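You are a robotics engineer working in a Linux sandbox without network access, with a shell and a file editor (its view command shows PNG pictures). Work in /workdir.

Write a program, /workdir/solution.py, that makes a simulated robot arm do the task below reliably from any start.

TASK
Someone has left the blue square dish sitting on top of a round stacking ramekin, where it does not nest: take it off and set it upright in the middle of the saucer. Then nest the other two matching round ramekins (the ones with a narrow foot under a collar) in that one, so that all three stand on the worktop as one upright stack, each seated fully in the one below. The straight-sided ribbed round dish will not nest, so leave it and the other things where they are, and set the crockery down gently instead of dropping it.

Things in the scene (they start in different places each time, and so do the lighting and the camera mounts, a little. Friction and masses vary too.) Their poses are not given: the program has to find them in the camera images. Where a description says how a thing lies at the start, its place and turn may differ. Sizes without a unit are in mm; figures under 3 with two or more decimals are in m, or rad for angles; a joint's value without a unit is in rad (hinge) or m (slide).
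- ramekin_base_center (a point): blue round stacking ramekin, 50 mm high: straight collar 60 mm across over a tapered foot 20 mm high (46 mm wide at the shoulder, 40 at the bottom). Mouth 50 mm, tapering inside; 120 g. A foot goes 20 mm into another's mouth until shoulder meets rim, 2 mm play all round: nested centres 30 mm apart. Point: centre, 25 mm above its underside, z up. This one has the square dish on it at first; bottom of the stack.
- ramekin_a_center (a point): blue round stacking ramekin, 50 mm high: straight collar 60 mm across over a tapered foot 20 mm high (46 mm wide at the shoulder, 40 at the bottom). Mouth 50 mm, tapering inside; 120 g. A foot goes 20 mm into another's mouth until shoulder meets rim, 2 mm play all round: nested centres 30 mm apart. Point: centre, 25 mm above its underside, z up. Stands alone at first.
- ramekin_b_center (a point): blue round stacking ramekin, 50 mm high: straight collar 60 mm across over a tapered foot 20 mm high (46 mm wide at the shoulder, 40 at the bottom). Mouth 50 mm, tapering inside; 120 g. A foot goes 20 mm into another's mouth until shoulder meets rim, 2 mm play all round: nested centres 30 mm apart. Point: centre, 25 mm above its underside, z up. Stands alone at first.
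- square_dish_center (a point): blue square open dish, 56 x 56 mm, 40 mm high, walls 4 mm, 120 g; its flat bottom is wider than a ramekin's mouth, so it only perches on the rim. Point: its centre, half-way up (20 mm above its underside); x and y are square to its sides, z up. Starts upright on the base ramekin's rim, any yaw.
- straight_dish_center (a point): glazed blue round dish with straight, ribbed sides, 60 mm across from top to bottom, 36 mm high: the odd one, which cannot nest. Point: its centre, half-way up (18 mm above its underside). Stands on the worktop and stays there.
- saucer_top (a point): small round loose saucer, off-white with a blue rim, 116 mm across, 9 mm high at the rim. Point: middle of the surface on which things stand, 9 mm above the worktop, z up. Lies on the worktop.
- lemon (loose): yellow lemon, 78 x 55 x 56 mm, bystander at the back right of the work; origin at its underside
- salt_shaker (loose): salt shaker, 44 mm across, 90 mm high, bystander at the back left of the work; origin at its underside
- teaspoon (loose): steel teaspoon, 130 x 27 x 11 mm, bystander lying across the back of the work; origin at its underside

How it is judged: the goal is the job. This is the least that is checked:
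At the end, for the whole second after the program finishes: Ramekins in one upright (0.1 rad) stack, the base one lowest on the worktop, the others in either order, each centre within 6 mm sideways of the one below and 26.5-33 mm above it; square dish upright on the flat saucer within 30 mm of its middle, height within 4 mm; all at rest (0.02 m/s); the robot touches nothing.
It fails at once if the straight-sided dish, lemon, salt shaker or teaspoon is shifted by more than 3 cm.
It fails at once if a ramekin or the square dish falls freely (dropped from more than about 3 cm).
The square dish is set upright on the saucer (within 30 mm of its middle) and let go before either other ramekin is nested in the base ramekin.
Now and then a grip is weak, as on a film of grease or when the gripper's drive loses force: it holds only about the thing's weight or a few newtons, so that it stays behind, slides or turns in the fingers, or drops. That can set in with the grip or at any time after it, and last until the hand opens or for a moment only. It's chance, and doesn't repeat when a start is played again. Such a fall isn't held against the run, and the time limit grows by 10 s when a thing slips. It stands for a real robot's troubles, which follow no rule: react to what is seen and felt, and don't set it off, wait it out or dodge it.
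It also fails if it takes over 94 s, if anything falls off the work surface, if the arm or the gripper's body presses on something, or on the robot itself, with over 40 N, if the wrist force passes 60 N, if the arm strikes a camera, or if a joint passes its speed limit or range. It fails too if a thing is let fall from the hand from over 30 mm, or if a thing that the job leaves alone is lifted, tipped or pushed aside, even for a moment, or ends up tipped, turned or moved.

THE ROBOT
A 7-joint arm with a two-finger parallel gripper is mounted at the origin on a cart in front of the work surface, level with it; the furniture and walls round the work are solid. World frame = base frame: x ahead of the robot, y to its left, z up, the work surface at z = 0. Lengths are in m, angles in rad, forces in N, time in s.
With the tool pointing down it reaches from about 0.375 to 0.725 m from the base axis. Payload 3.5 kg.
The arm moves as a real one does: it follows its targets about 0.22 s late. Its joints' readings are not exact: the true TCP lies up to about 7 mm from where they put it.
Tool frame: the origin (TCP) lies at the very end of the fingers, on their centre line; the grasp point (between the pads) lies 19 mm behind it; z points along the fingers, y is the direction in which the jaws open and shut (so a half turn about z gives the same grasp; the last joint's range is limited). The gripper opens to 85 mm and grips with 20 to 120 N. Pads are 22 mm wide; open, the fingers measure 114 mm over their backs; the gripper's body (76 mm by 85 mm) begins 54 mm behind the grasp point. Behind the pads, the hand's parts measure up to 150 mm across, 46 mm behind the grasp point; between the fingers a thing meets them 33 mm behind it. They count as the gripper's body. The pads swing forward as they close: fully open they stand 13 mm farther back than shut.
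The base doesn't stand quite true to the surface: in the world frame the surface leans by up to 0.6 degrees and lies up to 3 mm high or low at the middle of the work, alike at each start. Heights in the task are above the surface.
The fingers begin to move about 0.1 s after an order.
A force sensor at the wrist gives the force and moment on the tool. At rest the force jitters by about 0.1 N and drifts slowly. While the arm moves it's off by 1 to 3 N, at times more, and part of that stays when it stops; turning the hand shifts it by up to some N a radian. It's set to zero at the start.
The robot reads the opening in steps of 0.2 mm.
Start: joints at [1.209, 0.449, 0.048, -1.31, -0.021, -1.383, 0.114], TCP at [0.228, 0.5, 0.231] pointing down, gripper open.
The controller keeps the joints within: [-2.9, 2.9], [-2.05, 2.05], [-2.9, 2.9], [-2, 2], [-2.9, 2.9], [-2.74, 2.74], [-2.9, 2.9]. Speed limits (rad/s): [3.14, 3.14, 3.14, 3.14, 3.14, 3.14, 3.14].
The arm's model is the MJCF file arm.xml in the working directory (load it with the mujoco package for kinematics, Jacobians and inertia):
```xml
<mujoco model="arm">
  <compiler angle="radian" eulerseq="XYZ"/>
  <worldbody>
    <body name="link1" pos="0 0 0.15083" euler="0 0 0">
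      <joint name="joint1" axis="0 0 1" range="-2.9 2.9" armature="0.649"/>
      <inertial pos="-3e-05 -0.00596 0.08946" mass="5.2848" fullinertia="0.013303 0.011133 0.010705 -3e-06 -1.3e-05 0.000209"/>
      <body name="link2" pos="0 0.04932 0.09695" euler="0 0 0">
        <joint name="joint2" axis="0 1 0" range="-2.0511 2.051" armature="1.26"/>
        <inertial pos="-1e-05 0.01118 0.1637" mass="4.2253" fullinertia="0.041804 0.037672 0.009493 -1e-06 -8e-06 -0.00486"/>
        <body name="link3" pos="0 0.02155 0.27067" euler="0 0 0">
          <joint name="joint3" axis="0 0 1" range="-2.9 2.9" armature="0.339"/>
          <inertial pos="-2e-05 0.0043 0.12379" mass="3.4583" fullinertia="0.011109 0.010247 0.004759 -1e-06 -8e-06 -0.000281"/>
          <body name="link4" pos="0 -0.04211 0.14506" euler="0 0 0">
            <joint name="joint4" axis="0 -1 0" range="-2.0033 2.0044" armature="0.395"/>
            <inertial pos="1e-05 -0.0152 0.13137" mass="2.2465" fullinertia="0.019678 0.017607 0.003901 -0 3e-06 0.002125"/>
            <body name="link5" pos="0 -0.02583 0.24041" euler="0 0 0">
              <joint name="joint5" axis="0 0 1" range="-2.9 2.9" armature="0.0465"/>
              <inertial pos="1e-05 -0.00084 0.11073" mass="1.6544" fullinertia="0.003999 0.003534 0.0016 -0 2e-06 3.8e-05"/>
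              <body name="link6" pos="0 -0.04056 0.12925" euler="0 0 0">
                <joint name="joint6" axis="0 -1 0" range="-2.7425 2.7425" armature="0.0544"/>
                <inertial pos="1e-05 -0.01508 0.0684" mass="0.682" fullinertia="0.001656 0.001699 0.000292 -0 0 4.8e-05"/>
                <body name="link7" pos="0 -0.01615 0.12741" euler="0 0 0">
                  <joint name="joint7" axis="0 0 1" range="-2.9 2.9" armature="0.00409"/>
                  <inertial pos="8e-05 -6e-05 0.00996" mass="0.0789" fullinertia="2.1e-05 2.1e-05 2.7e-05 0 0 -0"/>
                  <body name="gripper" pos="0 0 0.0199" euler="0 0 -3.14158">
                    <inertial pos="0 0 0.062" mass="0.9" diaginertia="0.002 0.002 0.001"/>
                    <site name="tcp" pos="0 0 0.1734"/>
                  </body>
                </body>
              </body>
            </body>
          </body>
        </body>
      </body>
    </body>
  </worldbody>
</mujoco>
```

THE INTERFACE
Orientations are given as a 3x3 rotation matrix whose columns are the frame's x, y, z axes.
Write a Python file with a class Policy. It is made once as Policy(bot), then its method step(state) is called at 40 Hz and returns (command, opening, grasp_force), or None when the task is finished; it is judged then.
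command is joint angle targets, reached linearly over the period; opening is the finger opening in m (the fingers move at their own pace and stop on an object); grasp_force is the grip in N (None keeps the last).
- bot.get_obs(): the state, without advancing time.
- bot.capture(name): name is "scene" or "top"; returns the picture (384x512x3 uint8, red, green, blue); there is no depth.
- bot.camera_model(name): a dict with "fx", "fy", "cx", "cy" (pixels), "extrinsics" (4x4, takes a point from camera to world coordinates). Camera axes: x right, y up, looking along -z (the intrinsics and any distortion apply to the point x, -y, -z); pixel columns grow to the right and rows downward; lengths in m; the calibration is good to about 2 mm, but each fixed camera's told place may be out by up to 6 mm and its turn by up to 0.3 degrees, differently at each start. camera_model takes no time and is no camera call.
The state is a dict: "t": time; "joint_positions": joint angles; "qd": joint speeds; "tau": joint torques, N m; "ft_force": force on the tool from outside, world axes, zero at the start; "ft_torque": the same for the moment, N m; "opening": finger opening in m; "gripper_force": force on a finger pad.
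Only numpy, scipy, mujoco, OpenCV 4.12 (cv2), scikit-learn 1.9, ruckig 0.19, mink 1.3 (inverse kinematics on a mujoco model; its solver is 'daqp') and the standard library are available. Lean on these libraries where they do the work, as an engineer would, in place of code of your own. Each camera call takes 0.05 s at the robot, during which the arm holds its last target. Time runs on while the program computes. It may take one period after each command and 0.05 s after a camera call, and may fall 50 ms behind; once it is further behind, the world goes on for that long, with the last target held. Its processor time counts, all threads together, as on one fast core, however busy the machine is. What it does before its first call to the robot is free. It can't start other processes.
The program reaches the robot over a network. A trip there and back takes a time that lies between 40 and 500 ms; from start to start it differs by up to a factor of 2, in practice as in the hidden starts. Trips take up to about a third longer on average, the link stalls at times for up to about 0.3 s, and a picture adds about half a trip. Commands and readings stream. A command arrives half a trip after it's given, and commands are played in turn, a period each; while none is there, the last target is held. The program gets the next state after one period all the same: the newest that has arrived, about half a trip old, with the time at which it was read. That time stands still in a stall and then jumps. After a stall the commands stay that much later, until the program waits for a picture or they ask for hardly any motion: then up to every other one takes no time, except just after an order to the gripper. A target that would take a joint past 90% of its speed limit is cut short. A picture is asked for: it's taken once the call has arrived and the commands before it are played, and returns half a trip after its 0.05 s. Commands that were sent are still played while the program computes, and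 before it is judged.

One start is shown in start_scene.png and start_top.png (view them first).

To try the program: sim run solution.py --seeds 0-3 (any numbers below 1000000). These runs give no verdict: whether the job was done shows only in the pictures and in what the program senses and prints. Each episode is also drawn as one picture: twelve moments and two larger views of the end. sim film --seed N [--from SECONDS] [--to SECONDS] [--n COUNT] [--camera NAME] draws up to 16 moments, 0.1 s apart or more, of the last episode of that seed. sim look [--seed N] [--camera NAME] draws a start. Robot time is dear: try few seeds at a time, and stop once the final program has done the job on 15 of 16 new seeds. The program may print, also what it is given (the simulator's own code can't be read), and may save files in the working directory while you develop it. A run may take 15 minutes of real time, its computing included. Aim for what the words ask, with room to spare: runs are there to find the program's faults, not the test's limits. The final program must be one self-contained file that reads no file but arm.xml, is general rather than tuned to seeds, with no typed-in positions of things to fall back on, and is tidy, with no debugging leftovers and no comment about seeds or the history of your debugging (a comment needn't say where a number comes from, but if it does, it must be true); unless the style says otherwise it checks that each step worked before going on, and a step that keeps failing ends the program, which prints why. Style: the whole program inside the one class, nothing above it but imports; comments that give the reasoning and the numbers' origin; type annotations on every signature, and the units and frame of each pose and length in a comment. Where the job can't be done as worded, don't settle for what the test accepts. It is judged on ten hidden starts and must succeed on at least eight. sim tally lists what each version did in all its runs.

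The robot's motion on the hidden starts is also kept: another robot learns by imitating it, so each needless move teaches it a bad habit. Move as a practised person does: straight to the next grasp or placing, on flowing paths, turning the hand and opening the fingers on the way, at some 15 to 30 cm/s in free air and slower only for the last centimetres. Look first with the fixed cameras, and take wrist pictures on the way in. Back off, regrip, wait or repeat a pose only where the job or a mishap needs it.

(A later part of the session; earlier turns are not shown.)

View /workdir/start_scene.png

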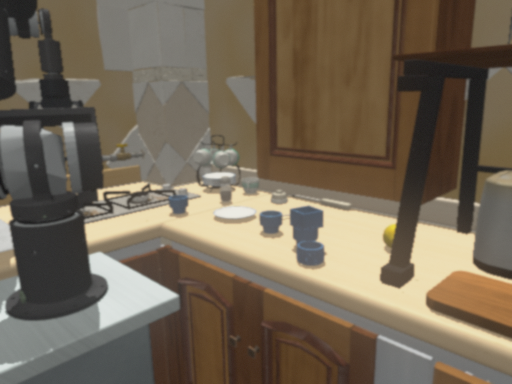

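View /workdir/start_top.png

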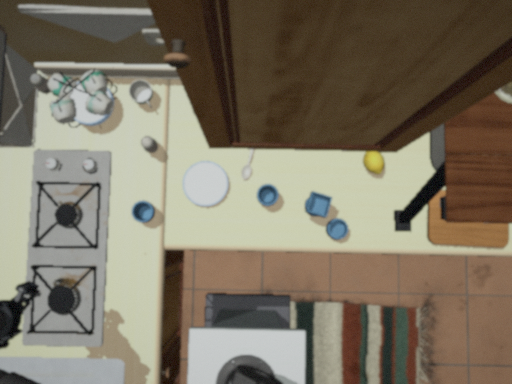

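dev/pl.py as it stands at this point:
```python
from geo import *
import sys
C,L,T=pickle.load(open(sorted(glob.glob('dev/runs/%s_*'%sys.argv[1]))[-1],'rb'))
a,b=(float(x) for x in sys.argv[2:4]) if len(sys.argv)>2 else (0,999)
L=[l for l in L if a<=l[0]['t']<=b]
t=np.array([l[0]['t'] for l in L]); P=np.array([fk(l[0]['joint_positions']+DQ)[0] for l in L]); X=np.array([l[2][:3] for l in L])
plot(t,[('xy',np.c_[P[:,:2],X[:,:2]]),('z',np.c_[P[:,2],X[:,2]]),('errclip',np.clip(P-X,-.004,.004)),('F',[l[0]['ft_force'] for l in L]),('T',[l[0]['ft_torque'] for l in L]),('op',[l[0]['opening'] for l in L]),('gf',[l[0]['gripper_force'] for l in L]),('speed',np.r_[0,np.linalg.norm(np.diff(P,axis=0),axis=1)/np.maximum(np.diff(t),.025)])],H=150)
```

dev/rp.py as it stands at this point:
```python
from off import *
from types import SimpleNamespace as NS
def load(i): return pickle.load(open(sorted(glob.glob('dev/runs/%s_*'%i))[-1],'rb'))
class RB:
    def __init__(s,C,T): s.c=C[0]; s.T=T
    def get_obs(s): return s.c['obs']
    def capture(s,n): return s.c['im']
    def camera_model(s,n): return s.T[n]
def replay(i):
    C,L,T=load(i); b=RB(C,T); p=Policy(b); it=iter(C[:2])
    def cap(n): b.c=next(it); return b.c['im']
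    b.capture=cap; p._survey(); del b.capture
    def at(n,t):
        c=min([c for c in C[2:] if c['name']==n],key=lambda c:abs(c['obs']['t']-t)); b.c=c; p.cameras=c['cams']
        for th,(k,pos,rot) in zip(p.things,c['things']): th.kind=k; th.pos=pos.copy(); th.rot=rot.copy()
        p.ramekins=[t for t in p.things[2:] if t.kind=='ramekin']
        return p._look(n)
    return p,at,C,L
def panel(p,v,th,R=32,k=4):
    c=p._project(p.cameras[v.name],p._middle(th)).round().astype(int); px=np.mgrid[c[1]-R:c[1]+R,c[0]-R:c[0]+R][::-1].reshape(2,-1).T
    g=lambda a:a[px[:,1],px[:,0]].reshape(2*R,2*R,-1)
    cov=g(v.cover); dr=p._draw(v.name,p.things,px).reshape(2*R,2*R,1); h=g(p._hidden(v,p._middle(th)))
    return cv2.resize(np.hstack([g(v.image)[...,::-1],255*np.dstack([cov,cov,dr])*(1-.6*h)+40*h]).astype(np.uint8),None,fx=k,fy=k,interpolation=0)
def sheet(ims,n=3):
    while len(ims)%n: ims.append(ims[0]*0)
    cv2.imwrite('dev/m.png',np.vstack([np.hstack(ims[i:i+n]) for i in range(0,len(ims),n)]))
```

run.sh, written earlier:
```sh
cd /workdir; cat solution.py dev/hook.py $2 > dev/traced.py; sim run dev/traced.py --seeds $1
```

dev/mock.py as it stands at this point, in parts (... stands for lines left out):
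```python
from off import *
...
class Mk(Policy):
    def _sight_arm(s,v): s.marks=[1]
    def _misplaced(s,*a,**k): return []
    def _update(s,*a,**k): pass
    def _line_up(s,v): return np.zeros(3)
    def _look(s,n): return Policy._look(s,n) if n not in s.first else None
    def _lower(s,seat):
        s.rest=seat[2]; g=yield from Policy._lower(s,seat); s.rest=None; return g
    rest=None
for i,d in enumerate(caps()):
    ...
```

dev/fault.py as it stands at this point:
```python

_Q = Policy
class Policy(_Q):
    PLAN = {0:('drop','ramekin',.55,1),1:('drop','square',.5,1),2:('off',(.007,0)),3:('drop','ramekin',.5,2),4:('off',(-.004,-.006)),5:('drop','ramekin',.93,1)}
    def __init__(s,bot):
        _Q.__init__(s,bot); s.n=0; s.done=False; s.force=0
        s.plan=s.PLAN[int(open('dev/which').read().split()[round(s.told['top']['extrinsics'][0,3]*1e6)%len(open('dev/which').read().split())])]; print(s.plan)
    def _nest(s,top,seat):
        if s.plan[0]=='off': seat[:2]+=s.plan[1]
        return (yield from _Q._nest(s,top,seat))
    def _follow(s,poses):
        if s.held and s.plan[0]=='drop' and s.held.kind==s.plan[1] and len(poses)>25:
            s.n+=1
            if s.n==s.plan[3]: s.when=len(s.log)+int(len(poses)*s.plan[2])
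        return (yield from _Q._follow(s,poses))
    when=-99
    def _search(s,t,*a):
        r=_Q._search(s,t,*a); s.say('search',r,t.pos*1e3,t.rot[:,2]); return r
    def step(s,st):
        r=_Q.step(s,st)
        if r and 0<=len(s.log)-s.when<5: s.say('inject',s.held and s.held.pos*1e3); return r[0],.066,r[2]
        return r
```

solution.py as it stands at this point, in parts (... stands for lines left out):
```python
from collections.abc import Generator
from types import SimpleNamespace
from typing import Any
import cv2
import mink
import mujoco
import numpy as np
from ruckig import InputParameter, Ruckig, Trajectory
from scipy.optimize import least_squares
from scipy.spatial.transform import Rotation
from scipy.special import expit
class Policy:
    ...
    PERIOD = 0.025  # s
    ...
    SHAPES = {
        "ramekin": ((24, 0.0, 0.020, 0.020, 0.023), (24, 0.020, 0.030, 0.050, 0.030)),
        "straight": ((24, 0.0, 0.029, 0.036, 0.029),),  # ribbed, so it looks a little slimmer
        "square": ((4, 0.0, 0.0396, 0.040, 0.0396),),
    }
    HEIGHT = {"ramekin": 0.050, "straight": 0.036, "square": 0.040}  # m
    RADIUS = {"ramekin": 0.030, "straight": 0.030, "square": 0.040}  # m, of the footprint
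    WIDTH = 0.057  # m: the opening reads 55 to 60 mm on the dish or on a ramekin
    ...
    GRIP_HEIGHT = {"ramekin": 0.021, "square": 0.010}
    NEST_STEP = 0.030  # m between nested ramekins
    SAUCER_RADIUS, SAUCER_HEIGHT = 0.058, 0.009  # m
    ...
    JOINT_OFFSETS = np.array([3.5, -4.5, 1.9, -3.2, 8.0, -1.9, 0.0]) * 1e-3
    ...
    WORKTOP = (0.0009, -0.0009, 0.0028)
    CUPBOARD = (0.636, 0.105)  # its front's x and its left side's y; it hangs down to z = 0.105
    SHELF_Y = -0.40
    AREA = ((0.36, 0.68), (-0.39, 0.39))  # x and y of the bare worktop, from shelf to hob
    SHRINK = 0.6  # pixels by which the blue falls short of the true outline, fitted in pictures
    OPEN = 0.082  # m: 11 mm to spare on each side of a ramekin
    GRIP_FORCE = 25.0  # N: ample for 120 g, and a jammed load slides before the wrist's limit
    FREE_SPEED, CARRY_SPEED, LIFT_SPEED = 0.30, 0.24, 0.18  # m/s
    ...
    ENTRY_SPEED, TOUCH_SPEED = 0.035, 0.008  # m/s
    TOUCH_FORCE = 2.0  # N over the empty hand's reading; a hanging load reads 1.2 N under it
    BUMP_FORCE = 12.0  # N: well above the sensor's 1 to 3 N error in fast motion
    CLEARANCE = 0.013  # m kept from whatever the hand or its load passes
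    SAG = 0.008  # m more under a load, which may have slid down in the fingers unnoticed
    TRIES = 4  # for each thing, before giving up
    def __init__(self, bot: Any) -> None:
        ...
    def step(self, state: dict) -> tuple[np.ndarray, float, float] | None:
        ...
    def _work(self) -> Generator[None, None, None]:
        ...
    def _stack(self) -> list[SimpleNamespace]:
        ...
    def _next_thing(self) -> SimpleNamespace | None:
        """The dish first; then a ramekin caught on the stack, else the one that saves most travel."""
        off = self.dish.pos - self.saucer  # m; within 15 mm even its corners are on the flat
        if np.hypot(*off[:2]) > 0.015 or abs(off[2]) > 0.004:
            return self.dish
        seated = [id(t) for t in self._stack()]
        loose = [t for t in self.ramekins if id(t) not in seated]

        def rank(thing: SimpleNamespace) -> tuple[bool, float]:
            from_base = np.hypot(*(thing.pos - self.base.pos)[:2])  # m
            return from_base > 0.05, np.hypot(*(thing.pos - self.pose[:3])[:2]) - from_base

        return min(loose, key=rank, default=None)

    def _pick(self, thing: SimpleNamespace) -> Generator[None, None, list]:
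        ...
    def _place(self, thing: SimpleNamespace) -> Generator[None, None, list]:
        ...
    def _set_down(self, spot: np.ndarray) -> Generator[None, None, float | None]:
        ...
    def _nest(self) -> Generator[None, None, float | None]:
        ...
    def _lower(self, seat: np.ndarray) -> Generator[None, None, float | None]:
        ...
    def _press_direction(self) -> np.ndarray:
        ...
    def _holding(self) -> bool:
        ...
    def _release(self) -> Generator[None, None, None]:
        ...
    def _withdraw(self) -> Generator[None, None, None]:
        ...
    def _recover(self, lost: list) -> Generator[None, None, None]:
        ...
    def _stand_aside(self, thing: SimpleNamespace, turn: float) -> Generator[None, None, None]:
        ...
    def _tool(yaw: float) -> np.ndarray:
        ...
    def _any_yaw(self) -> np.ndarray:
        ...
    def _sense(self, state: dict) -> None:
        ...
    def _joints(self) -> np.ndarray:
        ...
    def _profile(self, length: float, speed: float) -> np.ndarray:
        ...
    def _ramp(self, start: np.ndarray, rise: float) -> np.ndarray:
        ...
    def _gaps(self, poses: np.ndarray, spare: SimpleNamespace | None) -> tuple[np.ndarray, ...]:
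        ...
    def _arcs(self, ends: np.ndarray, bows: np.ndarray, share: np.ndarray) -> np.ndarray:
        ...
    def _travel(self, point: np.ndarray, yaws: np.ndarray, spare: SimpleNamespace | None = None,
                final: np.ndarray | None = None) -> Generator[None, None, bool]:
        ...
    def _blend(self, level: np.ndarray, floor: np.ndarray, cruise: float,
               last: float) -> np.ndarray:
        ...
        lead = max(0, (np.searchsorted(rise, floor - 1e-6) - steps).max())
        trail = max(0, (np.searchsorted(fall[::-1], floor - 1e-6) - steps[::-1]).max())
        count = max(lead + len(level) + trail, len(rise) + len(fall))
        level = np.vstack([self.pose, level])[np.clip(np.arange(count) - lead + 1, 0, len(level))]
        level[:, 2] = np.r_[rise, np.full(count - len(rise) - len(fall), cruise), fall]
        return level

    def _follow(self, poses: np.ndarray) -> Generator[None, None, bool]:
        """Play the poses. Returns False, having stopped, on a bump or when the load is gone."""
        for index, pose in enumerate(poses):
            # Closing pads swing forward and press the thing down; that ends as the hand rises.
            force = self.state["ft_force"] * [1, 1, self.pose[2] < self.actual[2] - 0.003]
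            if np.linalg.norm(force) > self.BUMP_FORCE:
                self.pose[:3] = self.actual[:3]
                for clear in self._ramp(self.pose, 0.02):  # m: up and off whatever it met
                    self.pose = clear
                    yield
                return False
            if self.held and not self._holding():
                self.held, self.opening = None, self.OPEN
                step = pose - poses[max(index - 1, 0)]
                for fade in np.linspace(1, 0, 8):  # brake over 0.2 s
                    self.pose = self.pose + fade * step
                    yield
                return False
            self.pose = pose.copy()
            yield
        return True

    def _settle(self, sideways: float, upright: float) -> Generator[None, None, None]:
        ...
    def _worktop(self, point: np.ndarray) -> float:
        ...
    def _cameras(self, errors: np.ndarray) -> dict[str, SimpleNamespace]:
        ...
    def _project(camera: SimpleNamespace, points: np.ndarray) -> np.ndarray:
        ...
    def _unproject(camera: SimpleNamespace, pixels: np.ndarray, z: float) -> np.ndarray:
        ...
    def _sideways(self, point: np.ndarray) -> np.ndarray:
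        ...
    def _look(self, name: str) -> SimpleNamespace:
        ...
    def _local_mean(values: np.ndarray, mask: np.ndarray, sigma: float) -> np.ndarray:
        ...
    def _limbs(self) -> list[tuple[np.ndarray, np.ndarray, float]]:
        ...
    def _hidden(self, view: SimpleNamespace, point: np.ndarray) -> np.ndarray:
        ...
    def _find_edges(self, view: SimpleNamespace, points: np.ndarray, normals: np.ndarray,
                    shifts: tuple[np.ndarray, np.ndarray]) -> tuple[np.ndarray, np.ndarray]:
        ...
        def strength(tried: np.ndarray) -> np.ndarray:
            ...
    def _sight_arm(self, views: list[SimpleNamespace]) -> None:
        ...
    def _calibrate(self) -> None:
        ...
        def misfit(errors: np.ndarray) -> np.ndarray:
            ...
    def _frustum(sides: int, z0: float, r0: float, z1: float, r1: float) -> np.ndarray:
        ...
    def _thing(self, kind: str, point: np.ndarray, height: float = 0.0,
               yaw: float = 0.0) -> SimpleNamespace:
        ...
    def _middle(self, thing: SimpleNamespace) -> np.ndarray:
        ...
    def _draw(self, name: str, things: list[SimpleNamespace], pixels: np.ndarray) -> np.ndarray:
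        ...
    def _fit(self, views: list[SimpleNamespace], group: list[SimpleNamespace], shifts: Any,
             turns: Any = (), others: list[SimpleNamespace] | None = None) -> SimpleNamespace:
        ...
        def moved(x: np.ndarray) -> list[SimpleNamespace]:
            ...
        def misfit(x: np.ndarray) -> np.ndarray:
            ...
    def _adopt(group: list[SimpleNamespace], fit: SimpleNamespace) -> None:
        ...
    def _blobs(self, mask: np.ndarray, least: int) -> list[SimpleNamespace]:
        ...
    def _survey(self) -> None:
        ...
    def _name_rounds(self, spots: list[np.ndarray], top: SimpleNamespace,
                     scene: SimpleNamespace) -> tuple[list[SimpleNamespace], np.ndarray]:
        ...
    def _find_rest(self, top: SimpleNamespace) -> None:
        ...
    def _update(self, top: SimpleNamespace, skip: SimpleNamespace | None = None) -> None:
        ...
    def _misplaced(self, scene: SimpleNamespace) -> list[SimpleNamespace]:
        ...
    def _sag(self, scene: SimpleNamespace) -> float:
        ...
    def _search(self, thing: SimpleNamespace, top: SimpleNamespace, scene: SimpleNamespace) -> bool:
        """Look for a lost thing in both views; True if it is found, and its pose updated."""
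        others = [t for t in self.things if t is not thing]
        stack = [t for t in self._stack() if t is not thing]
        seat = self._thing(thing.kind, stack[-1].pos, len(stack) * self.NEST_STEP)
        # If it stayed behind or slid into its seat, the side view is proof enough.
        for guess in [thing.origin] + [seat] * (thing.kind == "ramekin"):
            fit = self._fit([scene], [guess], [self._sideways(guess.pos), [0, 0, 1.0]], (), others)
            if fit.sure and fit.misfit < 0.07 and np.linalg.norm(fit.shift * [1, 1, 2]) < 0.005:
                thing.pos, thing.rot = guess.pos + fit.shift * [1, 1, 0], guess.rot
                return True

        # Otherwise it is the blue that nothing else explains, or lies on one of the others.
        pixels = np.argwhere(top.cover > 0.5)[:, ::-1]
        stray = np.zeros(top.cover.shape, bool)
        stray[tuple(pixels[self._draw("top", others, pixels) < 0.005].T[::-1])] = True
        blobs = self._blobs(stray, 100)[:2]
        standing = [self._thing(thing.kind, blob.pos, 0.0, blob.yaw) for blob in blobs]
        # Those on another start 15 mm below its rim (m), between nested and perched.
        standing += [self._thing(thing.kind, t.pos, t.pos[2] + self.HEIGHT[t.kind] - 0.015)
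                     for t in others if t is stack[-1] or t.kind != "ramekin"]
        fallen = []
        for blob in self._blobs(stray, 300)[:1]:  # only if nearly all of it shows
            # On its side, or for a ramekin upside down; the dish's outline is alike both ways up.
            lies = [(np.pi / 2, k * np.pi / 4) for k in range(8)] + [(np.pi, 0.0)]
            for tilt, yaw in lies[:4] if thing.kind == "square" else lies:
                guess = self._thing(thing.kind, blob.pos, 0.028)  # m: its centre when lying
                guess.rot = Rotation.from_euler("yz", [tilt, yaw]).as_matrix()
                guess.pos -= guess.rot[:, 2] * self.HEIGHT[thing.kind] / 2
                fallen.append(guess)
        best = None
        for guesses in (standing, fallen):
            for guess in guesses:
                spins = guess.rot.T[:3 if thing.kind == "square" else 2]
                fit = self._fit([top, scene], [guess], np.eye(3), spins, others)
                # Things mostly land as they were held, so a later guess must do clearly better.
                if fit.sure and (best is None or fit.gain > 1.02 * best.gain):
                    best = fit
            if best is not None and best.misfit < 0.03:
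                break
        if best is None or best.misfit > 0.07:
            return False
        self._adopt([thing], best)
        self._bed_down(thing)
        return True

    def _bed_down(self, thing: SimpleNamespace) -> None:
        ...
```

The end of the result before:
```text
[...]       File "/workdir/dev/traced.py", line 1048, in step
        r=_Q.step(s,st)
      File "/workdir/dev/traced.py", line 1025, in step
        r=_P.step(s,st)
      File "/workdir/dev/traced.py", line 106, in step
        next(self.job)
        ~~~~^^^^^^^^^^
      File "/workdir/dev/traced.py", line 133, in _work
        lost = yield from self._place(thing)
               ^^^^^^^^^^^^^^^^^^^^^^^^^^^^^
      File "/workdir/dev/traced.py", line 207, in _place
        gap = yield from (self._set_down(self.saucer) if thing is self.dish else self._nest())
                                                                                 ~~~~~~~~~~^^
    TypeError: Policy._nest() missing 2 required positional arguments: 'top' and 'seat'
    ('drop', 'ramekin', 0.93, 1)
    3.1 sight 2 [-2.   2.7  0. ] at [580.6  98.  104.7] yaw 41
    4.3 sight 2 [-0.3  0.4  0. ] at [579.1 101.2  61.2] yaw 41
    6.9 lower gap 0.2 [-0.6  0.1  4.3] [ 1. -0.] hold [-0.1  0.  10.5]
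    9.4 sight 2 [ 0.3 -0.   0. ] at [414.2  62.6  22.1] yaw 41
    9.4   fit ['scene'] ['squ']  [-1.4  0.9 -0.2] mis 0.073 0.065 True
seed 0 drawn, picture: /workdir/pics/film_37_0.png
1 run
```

```bash
cd /workdir; python - <<'E'
s=open('dev/fault.py').read()
i=s.index('    def _nest'); j=s.index('    def _follow')
s=s[:i]+'''    def _lower(s,seat):
        if s.plan[0]=='off' and s.held.kind=='ramekin' and not s.done: seat[:2]+=s.plan[1]; s.done=True
        return (yield from _Q._lower(s,seat))
'''+s[j:]
s=s.replace("s.say('inject',s.held and s.held.pos*1e3); return","(len(s.log)==s.when+4) and s.say('inject',s.held and s.held.pos*1e3); return")
open('dev/fault.py','w').write(s)
s=open('solution.py').read()
s=s.replace('"""The dish first; then a ramekin caught on the stack, else the one that saves most travel."""','"""The dish first; then a ramekin caught on the stack, else the one that saves travel."""')
s=s.replace("fit = self._fit([scene], [guess]","fit = self._fit([scene], [guess]")
open('solution.py','w').write(s)
E
sed -n 850p solution.py; echo 0 > dev/which; sh dev/run.sh 10 dev/fault.py > dev/o.txt; cat dev/o.txt; if ! grep -q Traceback dev/o.txt; then echo 3 > dev/which; sh dev/run.sh 14-15 dev/fault.py;  echo 5 > dev/which; sh dev/run.sh 0 dev/fault.py; fi
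```

```text
                                  self._project(self.cameras["scene"], point + fit.shift), point[2]))
seed 10: ran (27.48 s, 0.88 s of it while the program computed)
  peaks (forces smoothed over 0.04 s; joint_speed as a share of its limit): {'wrist_N': 11.65, 'joint_speed': 0.29}
  printed:
    ('drop', 'ramekin', 0.55, 1)
    3.1 sight 2 [ 0.  -0.6  0. ] at [441.2  47.9 104.5] yaw -5
    4.3 sight 2 [-0.5  0.5  0. ] at [441.2  47.3  61. ] yaw -5
    6.8 lower gap -0.2 [0.3 0.6 4.1] [-0.7 -0.7] hold [ 0.7  0.  10.4]
    9.2 sight 2 [ 0.4 -0.3  0. ] at [ 505.  -241.5   21.2] yaw -5
    10.4 inject [ 480.3 -128.5   77.9]
    10.9 s: lost track of the ramekin
    11.6   fit ['scene'] ['ram']  [-0.   0.1  0. ] mis 0.912 0.912 False
    11.6   fit ['scene'] ['ram']  [ -3.6   3.  -21.4] mis 0.221 0.083 False
    11.6   fit ['top', 'scene'] ['ram']  [ 0.   1.6 -0.8] mis 0.047 0.041 True
    11.6   fit ['top', 'scene'] ['ram']  [11.4 38.8 -8. ] mis 0.126 0.028 False
    11.6   fit ['top', 'scene'] ['ram']  [ -0.2   0.4 -35.3] mis 0.346 0.007 False
    11.6   fit ['top', 'scene'] ['ram']  [  0.1   0.1 -36.5] mis 0.348 0.012 False
    11.6 search True [396.1  -7.5   0.5] [ 0. -0.  1.]
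    13.3 sight 2 [-0.3  0.2  0. ] at [396.8  -6.4  22. ] yaw -15
    15.6 lower gap 17.2 [ 0.4 -0.   3.4] [-1.   0.1] hold [-1.4  0.  21.4]
    15.8   fit ['scene'] ['ram'] HELD [ 1.9 -1.6  3.5] mis 0.025 0.016 False
    16.0 s: lost track of the ramekin
    16.4   fit ['scene'] ['ram']  [-3.7  3.1 21.5] mis 0.335 0.013 False
    16.4   fit ['scene'] ['ram']  [ 0.9 -0.8 11.9] mis 0.108 0.043 False
    16.4   fit ['top', 'scene'] ['ram']  [ 0.1 11.4  2.7] mis 0.043 0.006 False
    16.4   fit ['top', 'scene'] ['ram']  [ -0.1   0.5 -35.5] mis 0.347 0.007 False
    16.4   fit ['top', 'scene'] ['ram']  [  0.1   0.2 -36.4] mis 0.348 0.012 False
    16.4 search False [439.1  48.5  43.6] [ 0. -0.  1.]
    18.4   fit ['scene'] ['ram']  [-3.7  3.1 21.8] mis 0.344 0.015 False
    18.4   fit ['scene'] ['ram']  [-1.8  1.5 11.1] mis 0.122 0.067 True
    18.4   fit ['top', 'scene'] ['ram']  [0.5 0.7 4.2] mis 0.111 0.023 True
    18.4   fit ['top', 'scene'] ['ram']  [ -0.1   0.3 -35.5] mis 0.347 0.007 False
    18.4   fit ['top', 'scene'] ['ram']  [  5.1   7.7 -10.9] mis 0.260 0.160 False
    18.4 search True [451.5  45.2  44.8] [-0.5  0.2  0.8]
    20.6 sight 2 [-0. -0.  0.] at [451.5  44.9  66.2] yaw -15
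    20.9 s: lost track of the ramekin
    21.7   fit ['scene'] ['ram']  [ -4.    3.5 -13.6] mis 0.282 0.130 False
    21.7   fit ['scene'] ['ram']  [-9.1  7.6 -4.5] mis 0.251 0.153 False
    21.7   fit ['top', 'scene'] ['ram']  [-13.5   5.3  -6.1] mis 0.140 0.062 False
    21.7   fit ['top', 'scene'] ['ram']  [ -0.1   0.5 -35.5] mis 0.347 0.007 False
    21.7   fit ['top', 'scene'] ['ram']  [  0.   -0.1 -36.1] mis 0.348 0.012 False
    21.7 search False [451.4  45.2  44.8] [-0.5  0.2  0.8]
    23.7   fit ['scene'] ['ram']  [ -4.9   4.2 -14.3] mis 0.324 0.156 False
    23.7   fit ['scene'] ['ram']  [-9.8  8.2 -6.1] mis 0.303 0.185 False
    23.7   fit ['top', 'scene'] ['ram']  [-11.6   7.2  -9.3] mis 0.337 0.149 False
    23.7   fit ['top', 'scene'] ['ram']  [ -0.1   0.3 -35.6] mis 0.347 0.007 False
    23.7   fit ['top', 'scene'] ['ram']  [ 15.   23.8 -16.1] mis 0.261 0.142 False
    23.7 search False [451.4  45.2  44.8] [-0.5  0.2  0.8]
    26.0   fit ['scene'] ['ram']  [ -4.7   4.1 -14.3] mis 0.321 0.156 False
    26.0   fit ['scene'] ['ram']  [-9.8  8.2 -6.1] mis 0.301 0.187 False
    26.0   fit ['top', 'scene'] ['ram']  [-12.2   6.7  -8.7] mis 0.334 0.145 False
    26.0   fit ['top', 'scene'] ['ram']  [  0.6  -0.2 -16.3] mis 0.328 0.105 False
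    26.0   fit ['top', 'scene'] ['ram']  [  0.2   0.3 -36.6] mis 0.347 0.012 False
    26.0 search False [451.4  45.2  44.8] [-0.5  0.2  0.8]
    Stopped at 25.8 s: the ramekin cannot be found
    id 393938
seed 10 drawn, picture: /workdir/pics/film_38_10.png
1 run
seed 14: ran (24.57 s, 0.87 s of it while the program computed)
  peaks (forces smoothed over 0.04 s; joint_speed as a share of its limit): {'wrist_N': 11.27, 'joint_speed': 0.78}
  printed:
    ('drop', 'ramekin', 0.5, 2)
    3.2 sight 2 [ 2.4 -4.7  0. ] at [482.7   4.  104.2] yaw -51
    4.4 sight 2 [ 0.2 -0.2  0. ] at [485.5  -0.6  60.9] yaw -51
    7.0 lower gap -0.2 [-0.  -0.1  4. ] [-0.4  0.9] hold [-0.2  0.  10.3]
    9.3 sight 2 [-0.   0.2  0. ] at [ 499.4 -314.2   21.1] yaw -51
    13.1 lower gap -0.5 [-0.3 -0.1  2.9] [-0.3  1. ] hold [ 0.1  0.  21.6]
    16.0 sight 2 [0.4 0.4 0. ] at [461.5 316.5  22.9] yaw -51
    17.2 inject [472.2 214.9 102.5]
    17.7 s: lost track of the ramekin
    18.3   fit ['scene'] ['ram']  [ 0.  -0.  -0.1] mis 0.867 0.867 False
    18.3   fit ['scene'] ['ram']  [ -9.    8.4 -34.2] mis 0.620 0.020 False
    18.3   fit ['top', 'scene'] ['ram']  [  1.2   2.5 -16.6] mis 0.180 0.085 False
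    18.3   fit ['top', 'scene'] ['ram']  [  0.9  -1.2 -34.2] mis 0.348 0.010 False
    18.3   fit ['top', 'scene'] ['ram']  [ 0.5  0.5 -1.8] mis 0.682 0.600 False
    18.3   fit ['top', 'scene'] ['ram']  [-1.1  0.5 -4.7] mis 0.364 0.270 False
    18.3 search False [476.1 150.8 107.8] [ 0. -0.  1.]
    20.5   fit ['scene'] ['ram']  [ 0.  -0.  -0.1] mis 0.867 0.867 False
    20.5   fit ['scene'] ['ram']  [ -8.9   8.3 -33.4] mis 0.620 0.019 False
    20.5   fit ['top', 'scene'] ['ram']  [  3.    1.5 -14.9] mis 0.285 0.214 False
    20.5   fit ['top', 'scene'] ['ram']  [  0.9  -1.2 -34.2] mis 0.348 0.010 False
    20.5   fit ['top', 'scene'] ['ram']  [  1.    0.8 -39.3] mis 1.354 0.996 False
    20.5   fit ['top', 'scene'] ['ram']  [ -3.7   2.1 -35.7] mis 0.371 0.046 False
    20.5   fit ['top', 'scene'] ['ram']  [ -0.4   1.  -10.9] mis 0.285 0.211 True
    20.5   fit ['top', 'scene'] ['ram']  [  0.2  -0.4 -12.9] mis 0.334 0.245 False
    20.5   fit ['top', 'scene'] ['ram']  [  3.4  -2.1 -13.1] mis 0.415 0.315 False
    20.5   fit ['top', 'scene'] ['ram']  [  3.6   0.1 -12. ] mis 0.448 0.383 False
    20.5   fit ['top', 'scene'] ['ram']  [  6.2   0.8 -12. ] mis 0.339 0.267 False
    20.5   fit ['top', 'scene'] ['ram']  [  4.3   3.2 -10.8] mis 0.386 0.329 False
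    20.5   fit ['top', 'scene'] ['ram']  [  2.7   3.6 -11.8] mis 0.306 0.237 False
    20.5   fit ['top', 'scene'] ['ram']  [  0.2   3.7 -11.8] mis 0.353 0.263 False
    20.5   fit ['top', 'scene'] ['ram']  [ 3.1  1.5 -7.6] mis 0.290 0.255 False
    20.5 search False [476.1 150.8 107.8] [ 0. -0.  1.]
    22.9   fit ['scene'] ['ram']  [ 0.  -0.  -0.1] mis 0.867 0.867 False
    22.9   fit ['scene'] ['ram']  [ -9.4   8.7 -34. ] mis 0.631 0.019 False
    22.9   fit ['top', 'scene'] ['ram']  [  2.2   2.  -15.6] mis 0.284 0.213 False
    22.9   fit ['top', 'scene'] ['ram']  [  1.   -1.2 -34.3] mis 0.348 0.010 False
    22.9   fit ['top', 'scene'] ['ram']  [-4.8 -9.9 -8.4] mis 1.353 1.198 False
    22.9   fit ['top', 'scene'] ['ram']  [ 0.7  1.1 -4.9] mis 0.359 0.275 False
    22.9   fit ['top', 'scene'] ['ram']  [ -0.7   1.5 -10.8] mis 0.286 0.210 True
    22.9   fit ['top', 'scene'] ['ram']  [ -0.5  -0.  -12.3] mis 0.337 0.245 False
    22.9   fit ['top', 'scene'] ['ram']  [  3.3  -1.9 -13.3] mis 0.410 0.307 False
    22.9   fit ['top', 'scene'] ['ram']  [  3.6   0.3 -13.6] mis 0.453 0.377 False
    22.9   fit ['top', 'scene'] ['ram']  [  6.    1.1 -12.6] mis 0.337 0.260 False
    22.9   fit ['top', 'scene'] ['ram']  [  4.1   3.7 -11.1] mis 0.387 0.325 False
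    22.9   fit ['top', 'scene'] ['ram']  [  2.3   4.3 -12. ] mis 0.310 0.236 False
    22.9   fit ['top', 'scene'] ['ram']  [ -0.1   4.1 -11.9] mis 0.372 0.277 False
    22.9   fit ['top', 'scene'] ['ram']  [ 2.8  2.1 -8.7] mis 0.290 0.252 False
    22.9 search False [476.1 150.8 107.8] [ 0. -0.  1.]
    Stopped at 22.7 s: the ramekin cannot be found
    id 380988
seed 15: ran (55.61 s, 0.78 s of it while the program computed)
  peaks (forces smoothed over 0.04 s; joint_speed as a share of its limit): {'wrist_N': 46.75, 'joint_speed': 0.69}
  printed:
    ('drop', 'ramekin', 0.5, 2)
    4.0 sight 2 [-1.  -0.7  0. ] at [ 440.3 -226.3  103.3] yaw -61
    5.3 sight 2 [-0.2  0.2  0. ] at [ 439.5 -227.2   60.1] yaw -61
    7.8 lower gap -0.3 [0.3 0.3 4.6] [-0.6  0.8] hold [ 0.1  0.  10.4]
    11.3 sight 2 [ 0.1 -0.1  0. ] at [478.7 327.3  22.7] yaw -61
    16.1 lower gap -0.3 [-0.1 -0.1  4.7] [0.1 1. ] hold [-0.2  0.  21.5]
    18.8 sight 2 [0.  0.1 0. ] at [437.8 -16.8  21.8] yaw -61
    19.7 inject [438.5 -68.3  72.4]
    20.2 s: lost track of the ramekin
    20.8   fit ['scene'] ['ram']  [-10.6   9.8  35. ] mis 0.849 0.282 False
    20.8   fit ['scene'] ['ram']  [ -8.9  11.5 -39.7] mis 0.411 0.017 False
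    20.8   fit ['top', 'scene'] ['ram']  [ 1.1 -9.6 -0.1] mis 0.103 0.015 False
    20.8   fit ['top', 'scene'] ['ram']  [ -5.5  -4.3 -25.7] mis 0.326 0.016 False
    20.8   fit ['top', 'scene'] ['ram']  [-16.1   6.3 -30.7] mis 0.282 0.012 False
    20.8   fit ['top', 'scene'] ['ram']  [  0.6   0.5 -38.1] mis 0.328 0.008 False
    20.8 search False [ 439.2 -136.7  102.9] [ 0. -0.  1.]
    23.2   fit ['scene'] ['ram']  [-10.8   9.9  35. ] mis 0.848 0.280 False
    23.2   fit ['scene'] ['ram']  [ -8.9  11.6 -41.9] mis 0.406 0.014 False
    23.2   fit ['top', 'scene'] ['ram']  [ 1.3 -4.5 -0. ] mis 0.062 0.030 True
    23.2   fit ['top', 'scene'] ['ram']  [  0.7  -0.3 -37.1] mis 0.334 0.010 False
    23.2   fit ['top', 'scene'] ['ram']  [ -5.9  16.6 -43.5] mis 0.365 0.045 False
    23.2   fit ['top', 'scene'] ['ram']  [-9.6 -9.5 -6.8] mis 0.321 0.166 False
    23.2 search True [ 426.6 -173.1    0. ] [0. 0. 1.]
    25.6 sight 2 [0.1 0.1 0. ] at [ 426.7 -173.4   21.5] yaw 9
    25.6   fit ['scene'] ['ram']  [-0.5  0.6 -0.2] mis 0.082 0.081 False
    27.9 lower gap 14.9 [-0.1  0.   4.2] [0.4 0.9] hold [ 0.3  0.  21.5]
    28.1   fit ['scene'] ['ram'] HELD [-4.6  6.  -6.5] mis 0.025 0.005 False
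    28.4 lower gap 13.8 [0. 0. 0.] [-0.  0.] hold [ 0.3  0.  21.5]
    28.6   fit ['scene'] ['ram'] HELD [ -3.5   4.5 -10.6] mis 0.019 0.004 False
    29.5 lower gap 14.9 [0.3 0.9 7.5] [-1.  -0.2] hold [ 0.3  0.  21.5]
    29.6   fit ['scene'] ['ram'] HELD [-4.7  6.2 -5.3] mis 0.038 0.012 False
    30.0 s: lost track of the ramekin
    32.4 lower gap 0.9 [-0.3 -0.8  3.6] [0.6 0.8] hold [ 0.3  0.  21.5]
    32.8   fit ['scene'] ['ram']  [ -9.   11.7 -44.4] mis 0.418 0.090 False
    32.8   fit ['top', 'scene'] ['ram']  [-15.4   3.4  -2.2] mis 0.084 0.009 False
    32.8   fit ['top', 'scene'] ['ram']  [-22.4   3.8 -43.1] mis 0.266 0.054 False
    32.8   fit ['top', 'scene'] ['ram']  [  0.6   0.4 -38.3] mis 0.330 0.008 False
    32.8 search False [ 426.8 -173.1    0. ] [0. 0. 1.]
    34.9   fit ['scene'] ['ram']  [-1.4  1.6 -1.1] mis 0.053 0.044 True
    34.9 search True [ 425.2 -171.5    0. ] [0. 0. 1.]
    36.9 sight 2 [0.1 0.1 0. ] at [ 425.4 -172.    21.4] yaw 9
    36.9   fit ['scene'] ['ram']  [-0.1  0.1 -0.6] mis 0.104 0.104 False
    39.3 lower gap 17.8 [ 0.4  0.9 10. ] [-0.7 -0.7] hold [ 0.6  0.  21.4]
    39.4   fit ['scene'] ['ram'] HELD [ -1.5   1.9 -10.6] mis 0.013 0.004 False
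    40.4 lower gap 15.3 [-1.1 -0.1  6.8] [-1. -0.] hold [ 0.6  0.  21.4]
    40.6   fit ['scene'] ['ram'] HELD [-4.3  5.6 -7.7] mis 0.028 0.011 False
    40.9 lower gap 14.5 [0. 0. 0.] [-0.  0.] hold [ 0.6  0.  21.4]
    41.1   fit ['scene'] ['ram'] HELD [ -2.4   3.2 -12.3] mis 0.017 0.005 False
    41.4 s: lost track of the ramekin
    43.7 lower gap 1.2 [ 0.  -0.4  3.5] [-0.5 -0.9] hold [ 0.6  0.  21.4]
    44.2   fit ['scene'] ['ram']  [ 3.1 -3.5  0. ] mis 0.021 0.005 True
    44.2 search True [ 428.3 -175.1    0. ] [0. 0. 1.]
    45.0 sight 2 [ 0.1 -0.1  0. ] at [ 428.1 -175.4   21.6] yaw 9
    45.0   fit ['scene'] ['ram']  [ 0.3 -0.3 -0.3] mis 0.109 0.108 False
    47.3 lower gap 14.9 [0.3 0.4 4.1] [-0.6 -0.8] hold [ 0.2  0.  21.6]
    47.5   fit ['scene'] ['ram'] HELD [-4.3  5.6 -6.5] mis 0.026 0.005 False
    47.8 lower gap 13.6 [0. 0. 0.] [-0.  0.] hold [ 0.2  0.  21.6]
    48.0   fit ['scene'] ['ram'] HELD [-1.4  1.8  2.5] mis 0.019 0.013 False
    48.9 lower gap 13.8 [-0.9  0.2  4.7] [ 0.3 -1. ] hold [ 0.2  0.  21.6]
    49.0   fit ['scene'] ['ram'] HELD [-3.2  4.1  4.4] mis 0.033 0.012 False
    49.4 s: lost track of the ramekin
    51.7 lower gap 0.9 [-0.5 -0.9  4.4] [-1.  -0.2] hold [ 0.2  0.  21.6]
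    52.2   fit ['scene'] ['ram']  [ 1.7 -1.9  0.9] mis 0.010 0.005 False
    52.2   fit ['scene'] ['ram']  [ -8.6  11.2 -38.3] mis 0.388 0.064 False
    52.2   fit ['top', 'scene'] ['ram']  [-15.4   1.9  -0.4] mis 0.071 0.006 False
    52.2   fit ['top', 'scene'] ['ram']  [-13.9   6.  -27. ] mis 0.248 0.047 False
    52.2   fit ['top', 'scene'] ['ram']  [  0.6   0.4 -38.2] mis 0.330 0.008 False
    52.2 search False [ 428.6 -175.     0. ] [0. 0. 1.]
    54.2   fit ['scene'] ['ram']  [-1.3  1.5 -0.5] mis 0.050 0.044 True
    54.2 search True [ 427.  -173.6    0. ] [0. 0. 1.]
    Stopped at 53.9 s: the ramekin is not in place after 4 tries
    id 384749
seed 14 drawn, picture: /workdir/pics/film_40_14.png
seed 15 drawn, picture: /workdir/pics/film_40_15.png
2 run
seed 0: ran (45.76 s, 0.38 s of it while the program computed)
  peaks (forces smoothed over 0.04 s; joint_speed as a share of its limit): {'wrist_N': 12.42, 'joint_speed': 0.39}
  printed:
    ('drop', 'ramekin', 0.93, 1)
    3.1 sight 2 [-2.   2.7  0. ] at [580.6  98.  104.7] yaw 41
    4.3 sight 2 [-0.3  0.4  0. ] at [579.1 101.2  61.2] yaw 41
    6.9 lower gap 0.2 [-0.6  0.1  4.3] [ 1. -0.] hold [-0.1  0.  10.5]
    9.4 sight 2 [ 0.3 -0.   0. ] at [414.2  62.6  22.1] yaw 41
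    9.4   fit ['scene'] ['squ']  [-1.4  0.9 -0.2] mis 0.073 0.065 True
    10.9 inject [567.8  99.7  74.4]
    11.2 lower gap None [-0.4  0.6 -0.6] [ 0.5 -0.8] hold [-0.9  0.  21.4]
    11.2 s: lost track of the ramekin
    11.9   fit ['scene'] ['ram']  [ 0. -0. -0.] mis 0.894 0.894 False
    11.9   fit ['scene'] ['ram']  [ 1.9 -1.8  7.1] mis 0.068 0.039 False
    11.9   fit ['top', 'scene'] ['ram']  [-2.2 -3.6  4.1] mis 0.023 0.013 False
    11.9   fit ['top', 'scene'] ['ram']  [ -6.2  -6.6 -25. ] mis 0.276 0.011 False
    11.9   fit ['top', 'scene'] ['ram']  [  0.5  -0.1 -36.7] mis 0.350 0.005 False
    11.9 search False [577.7 101.7  65.6] [0. 0. 1.]
    14.0   fit ['scene'] ['ram']  [ 0. -0. -0.] mis 0.894 0.894 False
    14.0   fit ['scene'] ['ram']  [ 1.2 -1.1  3.8] mis 0.066 0.040 True
    14.0   fit ['top', 'scene'] ['ram']  [ 2.  -1.3 -2.2] mis 0.026 0.016 True
    14.0   fit ['top', 'scene'] ['ram']  [ -2.2  -0.2 -33.2] mis 0.274 0.012 False
    14.0   fit ['top', 'scene'] ['ram']  [  0.5  -0.1 -37.1] mis 0.353 0.006 False
    14.0 search True [583.9  99.   34.4] [-0.1  0.1  1. ]
    17.4 sight 2 [0.3 0.3 0. ] at [ 462.8 -307.3   21.1] yaw 21
    17.4   fit ['scene'] ['squ']  [-1.5  1.  -0.2] mis 0.080 0.072 True
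    20.2 s: lost track of the ramekin
    23.2 lower gap 0.9 [-0.   0.1  4.5] [0.9 0.3] hold [ 0.2  0.  21.6]
    23.6 search True [ 462.8 -306.9   -0.4] [0. 0. 1.]
    24.1 sight 2 [0.1 0.1 0. ] at [ 462.7 -306.8   21.3] yaw 21
    24.1   fit ['scene'] ['squ']  [-1.4  0.9 -0.2] mis 0.079 0.070 True
    27.0 s: lost track of the ramekin
    30.1 lower gap 0.1 [0.1 0.4 4.7] [0.9 0.3] hold [ 0.   0.  21.9]
    30.8 search True [ 463.  -307.1   -0.4] [0. 0. 1.]
    31.2 sight 2 [0. 0. 0.] at [ 462.7 -306.5   21.1] yaw 21
    31.2   fit ['scene'] ['squ']  [-1.4  0.9 -0.2] mis 0.078 0.070 True
    34.1 s: lost track of the ramekin
    37.1 lower gap 0.1 [-0.   0.1  4.6] [0.7 0.7] hold [-0.6  0.  21.7]
    37.6 search True [ 463.1 -307.2   -0.4] [0. 0. 1.]
    38.0 sight 2 [0. 0. 0.] at [ 462.2 -306.4   20.9] yaw 21
    38.0   fit ['scene'] ['squ']  [-1.3  0.9 -0.3] mis 0.078 0.071 True
    40.9 s: lost track of the ramekin
    44.0 lower gap 0.0 [0.4 0.2 4.9] [-0.8  0.6] hold [-0.9  0.  21.7]
    44.4 search True [ 463.1 -307.3   -0.4] [0. 0. 1.]
    Stopped at 44.1 s: the ramekin is not in place after 4 tries
    id 404874
seed 0 drawn, picture: /workdir/pics/film_41_0.png
1 run
```

```bash
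cd /workdir; python dev/pl.py 404874 16 22; python - <<'E'
import sys; sys.path.insert(0,'dev')
from rp import *
np.set_printoptions(precision=1,suppress=True,linewidth=200)
C,L,T=load(404874)
for l in L:
    if 19<l[0]['t']<20.1:
        P,R=fk(l[0]['joint_positions']+DQ); print(l[0]['t'],P*1e3,np.degrees(np.arctan2(R[1,1],R[0,1])).round(),l[2][:3]*1e3,np.degrees(l[2][3]).round(),l[0]['ft_force'],l[0]['ft_torque'].round(2))
cv2.imwrite('dev/m2.png',np.vstack([cv2.imread(f'pics/film_{n}.png')[675:] for n in('38_10','40_14','40_15','41_0')]))
E
```

View /workdir/dev/m2.png

```text
19.0083 [502.2 -92.3 134.5] 31.0 [524.3 -29.6 133. ] 34.0 [-1.6 -1.  -2. ] [-0.   0.1  0. ]
19.0333 [504.  -86.6 134.7] 32.0 [526.6 -23.9 133. ] 35.0 [-1.3 -0.1 -1.1] [ 0.  0. -0.]
19.0583 [505.9 -81.  134.9] 32.0 [528.8 -18.1 133. ] 35.0 [-1.3 -0.5 -1. ] [-0.  0. -0.]
19.0833 [507.7 -75.3 135. ] 32.0 [531.2 -12.4 133. ] 35.0 [-1.6 -0.3 -2.1] [ 0.  0. -0.]
19.1083 [509.6 -69.6 135. ] 33.0 [533.5  -6.7 133. ] 36.0 [-1.5 -0.8 -1.2] [-0.  0. -0.]
19.1333 [511.5 -63.9 135.1] 33.0 [535.9  -1.  133. ] 36.0 [-1.5 -1.  -1.2] [-0.   0.1  0. ]
19.1583 [513.5 -58.3 135.1] 33.0 [538.4   4.7 133. ] 36.0 [-1.9 -0.5 -0.8] [-0.   0.1  0. ]
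19.1833 [515.5 -52.6 135.1] 33.0 [540.8  10.4 133. ] 36.0 [-1.9 -0.5 -0.5] [ 0.   0.1 -0. ]
19.2083 [517.6 -46.9 135.2] 34.0 [543.4  16.1 133. ] 37.0 [-1.4 -0.2 -0.6] [-0.  0.  0.]
19.2333 [519.7 -41.2 135.2] 34.0 [545.9  21.8 133. ] 37.0 [-2.1  0.2 -0.9] [-0.   0.1  0. ]
19.2583 [521.8 -35.5 135.2] 34.0 [548.5  27.5 133. ] 37.0 [-2.2 -0.3 -1.5] [-0.  0.  0.]
19.2833 [523.9 -29.9 135.2] 35.0 [551.2  33.2 133. ] 37.0 [-1.9 -0.2 -1.7] [-0.   0.1 -0. ]
19.3083 [526.2 -24.2 135.2] 35.0 [553.8  38.9 133. ] 38.0 [-1.8 -0.6 -1.4] [-0.   0.1  0. ]
19.3333 [528.4 -18.5 135.3] 35.0 [556.5  44.6 133. ] 38.0 [-1.5 -0.8 -2.5] [-0.   0.1  0. ]
19.3583 [530.7 -12.8 135.3] 35.0 [559.3  50.3 133. ] 38.0 [-1.3 -0.8 -2.8] [-0.  0.  0.]
19.3833 [533.   -7.1 135.3] 36.0 [562.1  56.  133. ] 39.0 [-1.1 -0.5 -1.8] [-0.  0.  0.]
19.4083 [535.4  -1.4 135.3] 36.0 [564.9  61.7 133. ] 39.0 [-1.2 -0.4 -2. ] [ 0.  0. -0.]
19.4333 [537.8   4.3 135.3] 36.0 [567.6  67.1 133. ] 39.0 [-1.3  0.1 -1.3] [ 0.  0. -0.]
19.4583 [540.2  10.  135.3] 36.0 [570.3  72.4 133. ] 39.0 [-1.6  0.  -1.4] [ 0.  0. -0.]
19.4833 [542.7  15.7 135.4] 37.0 [572.8  77.3 133. ] 40.0 [-1.6 -0.5 -1.6] [0. 0. 0.]
19.5083 [545.3  21.3 135.4] 37.0 [575.2  81.7 133. ] 40.0 [-0.7 -0.7 -1. ] [ 0.  0. -0.]
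19.5333 [547.8  27.  135.4] 37.0 [577.3  85.7 132.9] 40.0 [-1.4 -0.5 -1.4] [-0.  0. -0.]
19.5583 [550.4  32.7 135.4] 38.0 [579.1  89.1 132.6] 40.0 [-0.6 -0.8 -1.5] [-0.  0. -0.]
19.5833 [553.   38.4 135.4] 38.0 [580.6  92.1 132. ] 40.0 [-0.3 -0.  -1.7] [-0.  0.  0.]
19.6083 [555.7  44.  135.5] 38.0 [581.9  94.4 131.1] 41.0 [-0.5  0.6 -2.2] [0. 0. 0.]
19.6333 [558.3  49.5 135.5] 38.0 [582.9  96.3 129.9] 41.0 [-1.3  0.8 -1.2] [ 0.  0. -0.]
19.6583 [560.9  54.8 135.5] 39.0 [583.6  97.6 128.4] 41.0 [-1.3  0.8 -1.3] [ 0.   0.1 -0. ]
19.6833 [563.4  60.  135.4] 39.0 [584.1  98.5 126.8] 41.0 [-1.2  0.7 -2. ] [0. 0. 0.]
19.7083 [566.   65.  135.3] 39.0 [584.4  99.1 125.2] 41.0 [-1.1 -0.1 -1.1] [ 0.  0. -0.]
19.7333 [568.6  69.8 135.2] 39.0 [584.6  99.3 123.6] 41.0 [-1.4  0.3 -0.8] [0. 0. 0.]
19.7583 [569.2  73.9 134.9] 40.0 [569.2  73.9 134.9] 41.0 [-15.   -2.4   1.6] [-0.1  1.2  0.3]
19.7833 [570.2  77.6 134.2] 40.0 [569.2  73.9 135. ] 41.0 [-4.2 -0.7 -1.7] [-0.1  0.4 -0.1]
19.8083 [572.8  81.4 133.6] 40.0 [569.2  73.9 135.3] 41.0 [-0.7 -0.3 -4. ] [0.  0.1 0.2]
19.8333 [575.5  84.9 133. ] 40.0 [569.2  73.9 135.9] 41.0 [-1.6  0.1 -1.6] [0.1 0.  0. ]
19.8583 [578.   87.9 132.3] 40.0 [569.2  73.9 136.8] 41.0 [ 7.1  2.6 -2. ] [ 0.3 -0.8 -0. ]
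19.8833 [578.1  89.3 131.7] 41.0 [569.2  73.9 138.2] 41.0 [-0.   2.9 -2.9] [ 0.3 -0.1 -0. ]
19.9083 [577.7  89.1 131.7] 41.0 [569.2  73.9 139.9] 41.0 [-1.4  0.9 -1. ] [ 0.1  0.1 -0. ]
19.9333 [577.6  88.2 131.9] 41.0 [569.2  73.9 141.8] 41.0 [ 2.1  0.8 -1.6] [ 0.1 -0.3 -0. ]
19.9583 [576.7  87.  132. ] 41.0 [569.2  73.9 143.8] 41.0 [-0.8  0.3 -1.2] [0.1 0.  0. ]
19.9833 [575.8  85.6 132.2] 41.0 [569.2  73.9 145.9] 41.0 [-1.1 -0.4 -1.7] [ 0.   0.1 -0. ]
20.0083 [574.9  84.1 132.7] 41.0 [569.2  73.9 148. ] 41.0 [-1.  -0.1 -2.1] [-0.  0.  0.]
20.0333 [574.   82.7 133.4] 41.0 [569.2  73.9 149.9] 41.0 [-1.  -0.4 -1.8] [-0.   0.1 -0. ]
20.0583 [573.2  81.3 134.3] 41.0 [569.2  73.9 151.6] 41.0 [-0.7 -0.4 -2.1] [-0.  0. -0.]
20.0833 [572.4  79.9 135.4] 41.0 [569.2  73.9 153. ] 41.0 [-1.  -0.2 -2.2] [-0.   0.1  0. ]
```

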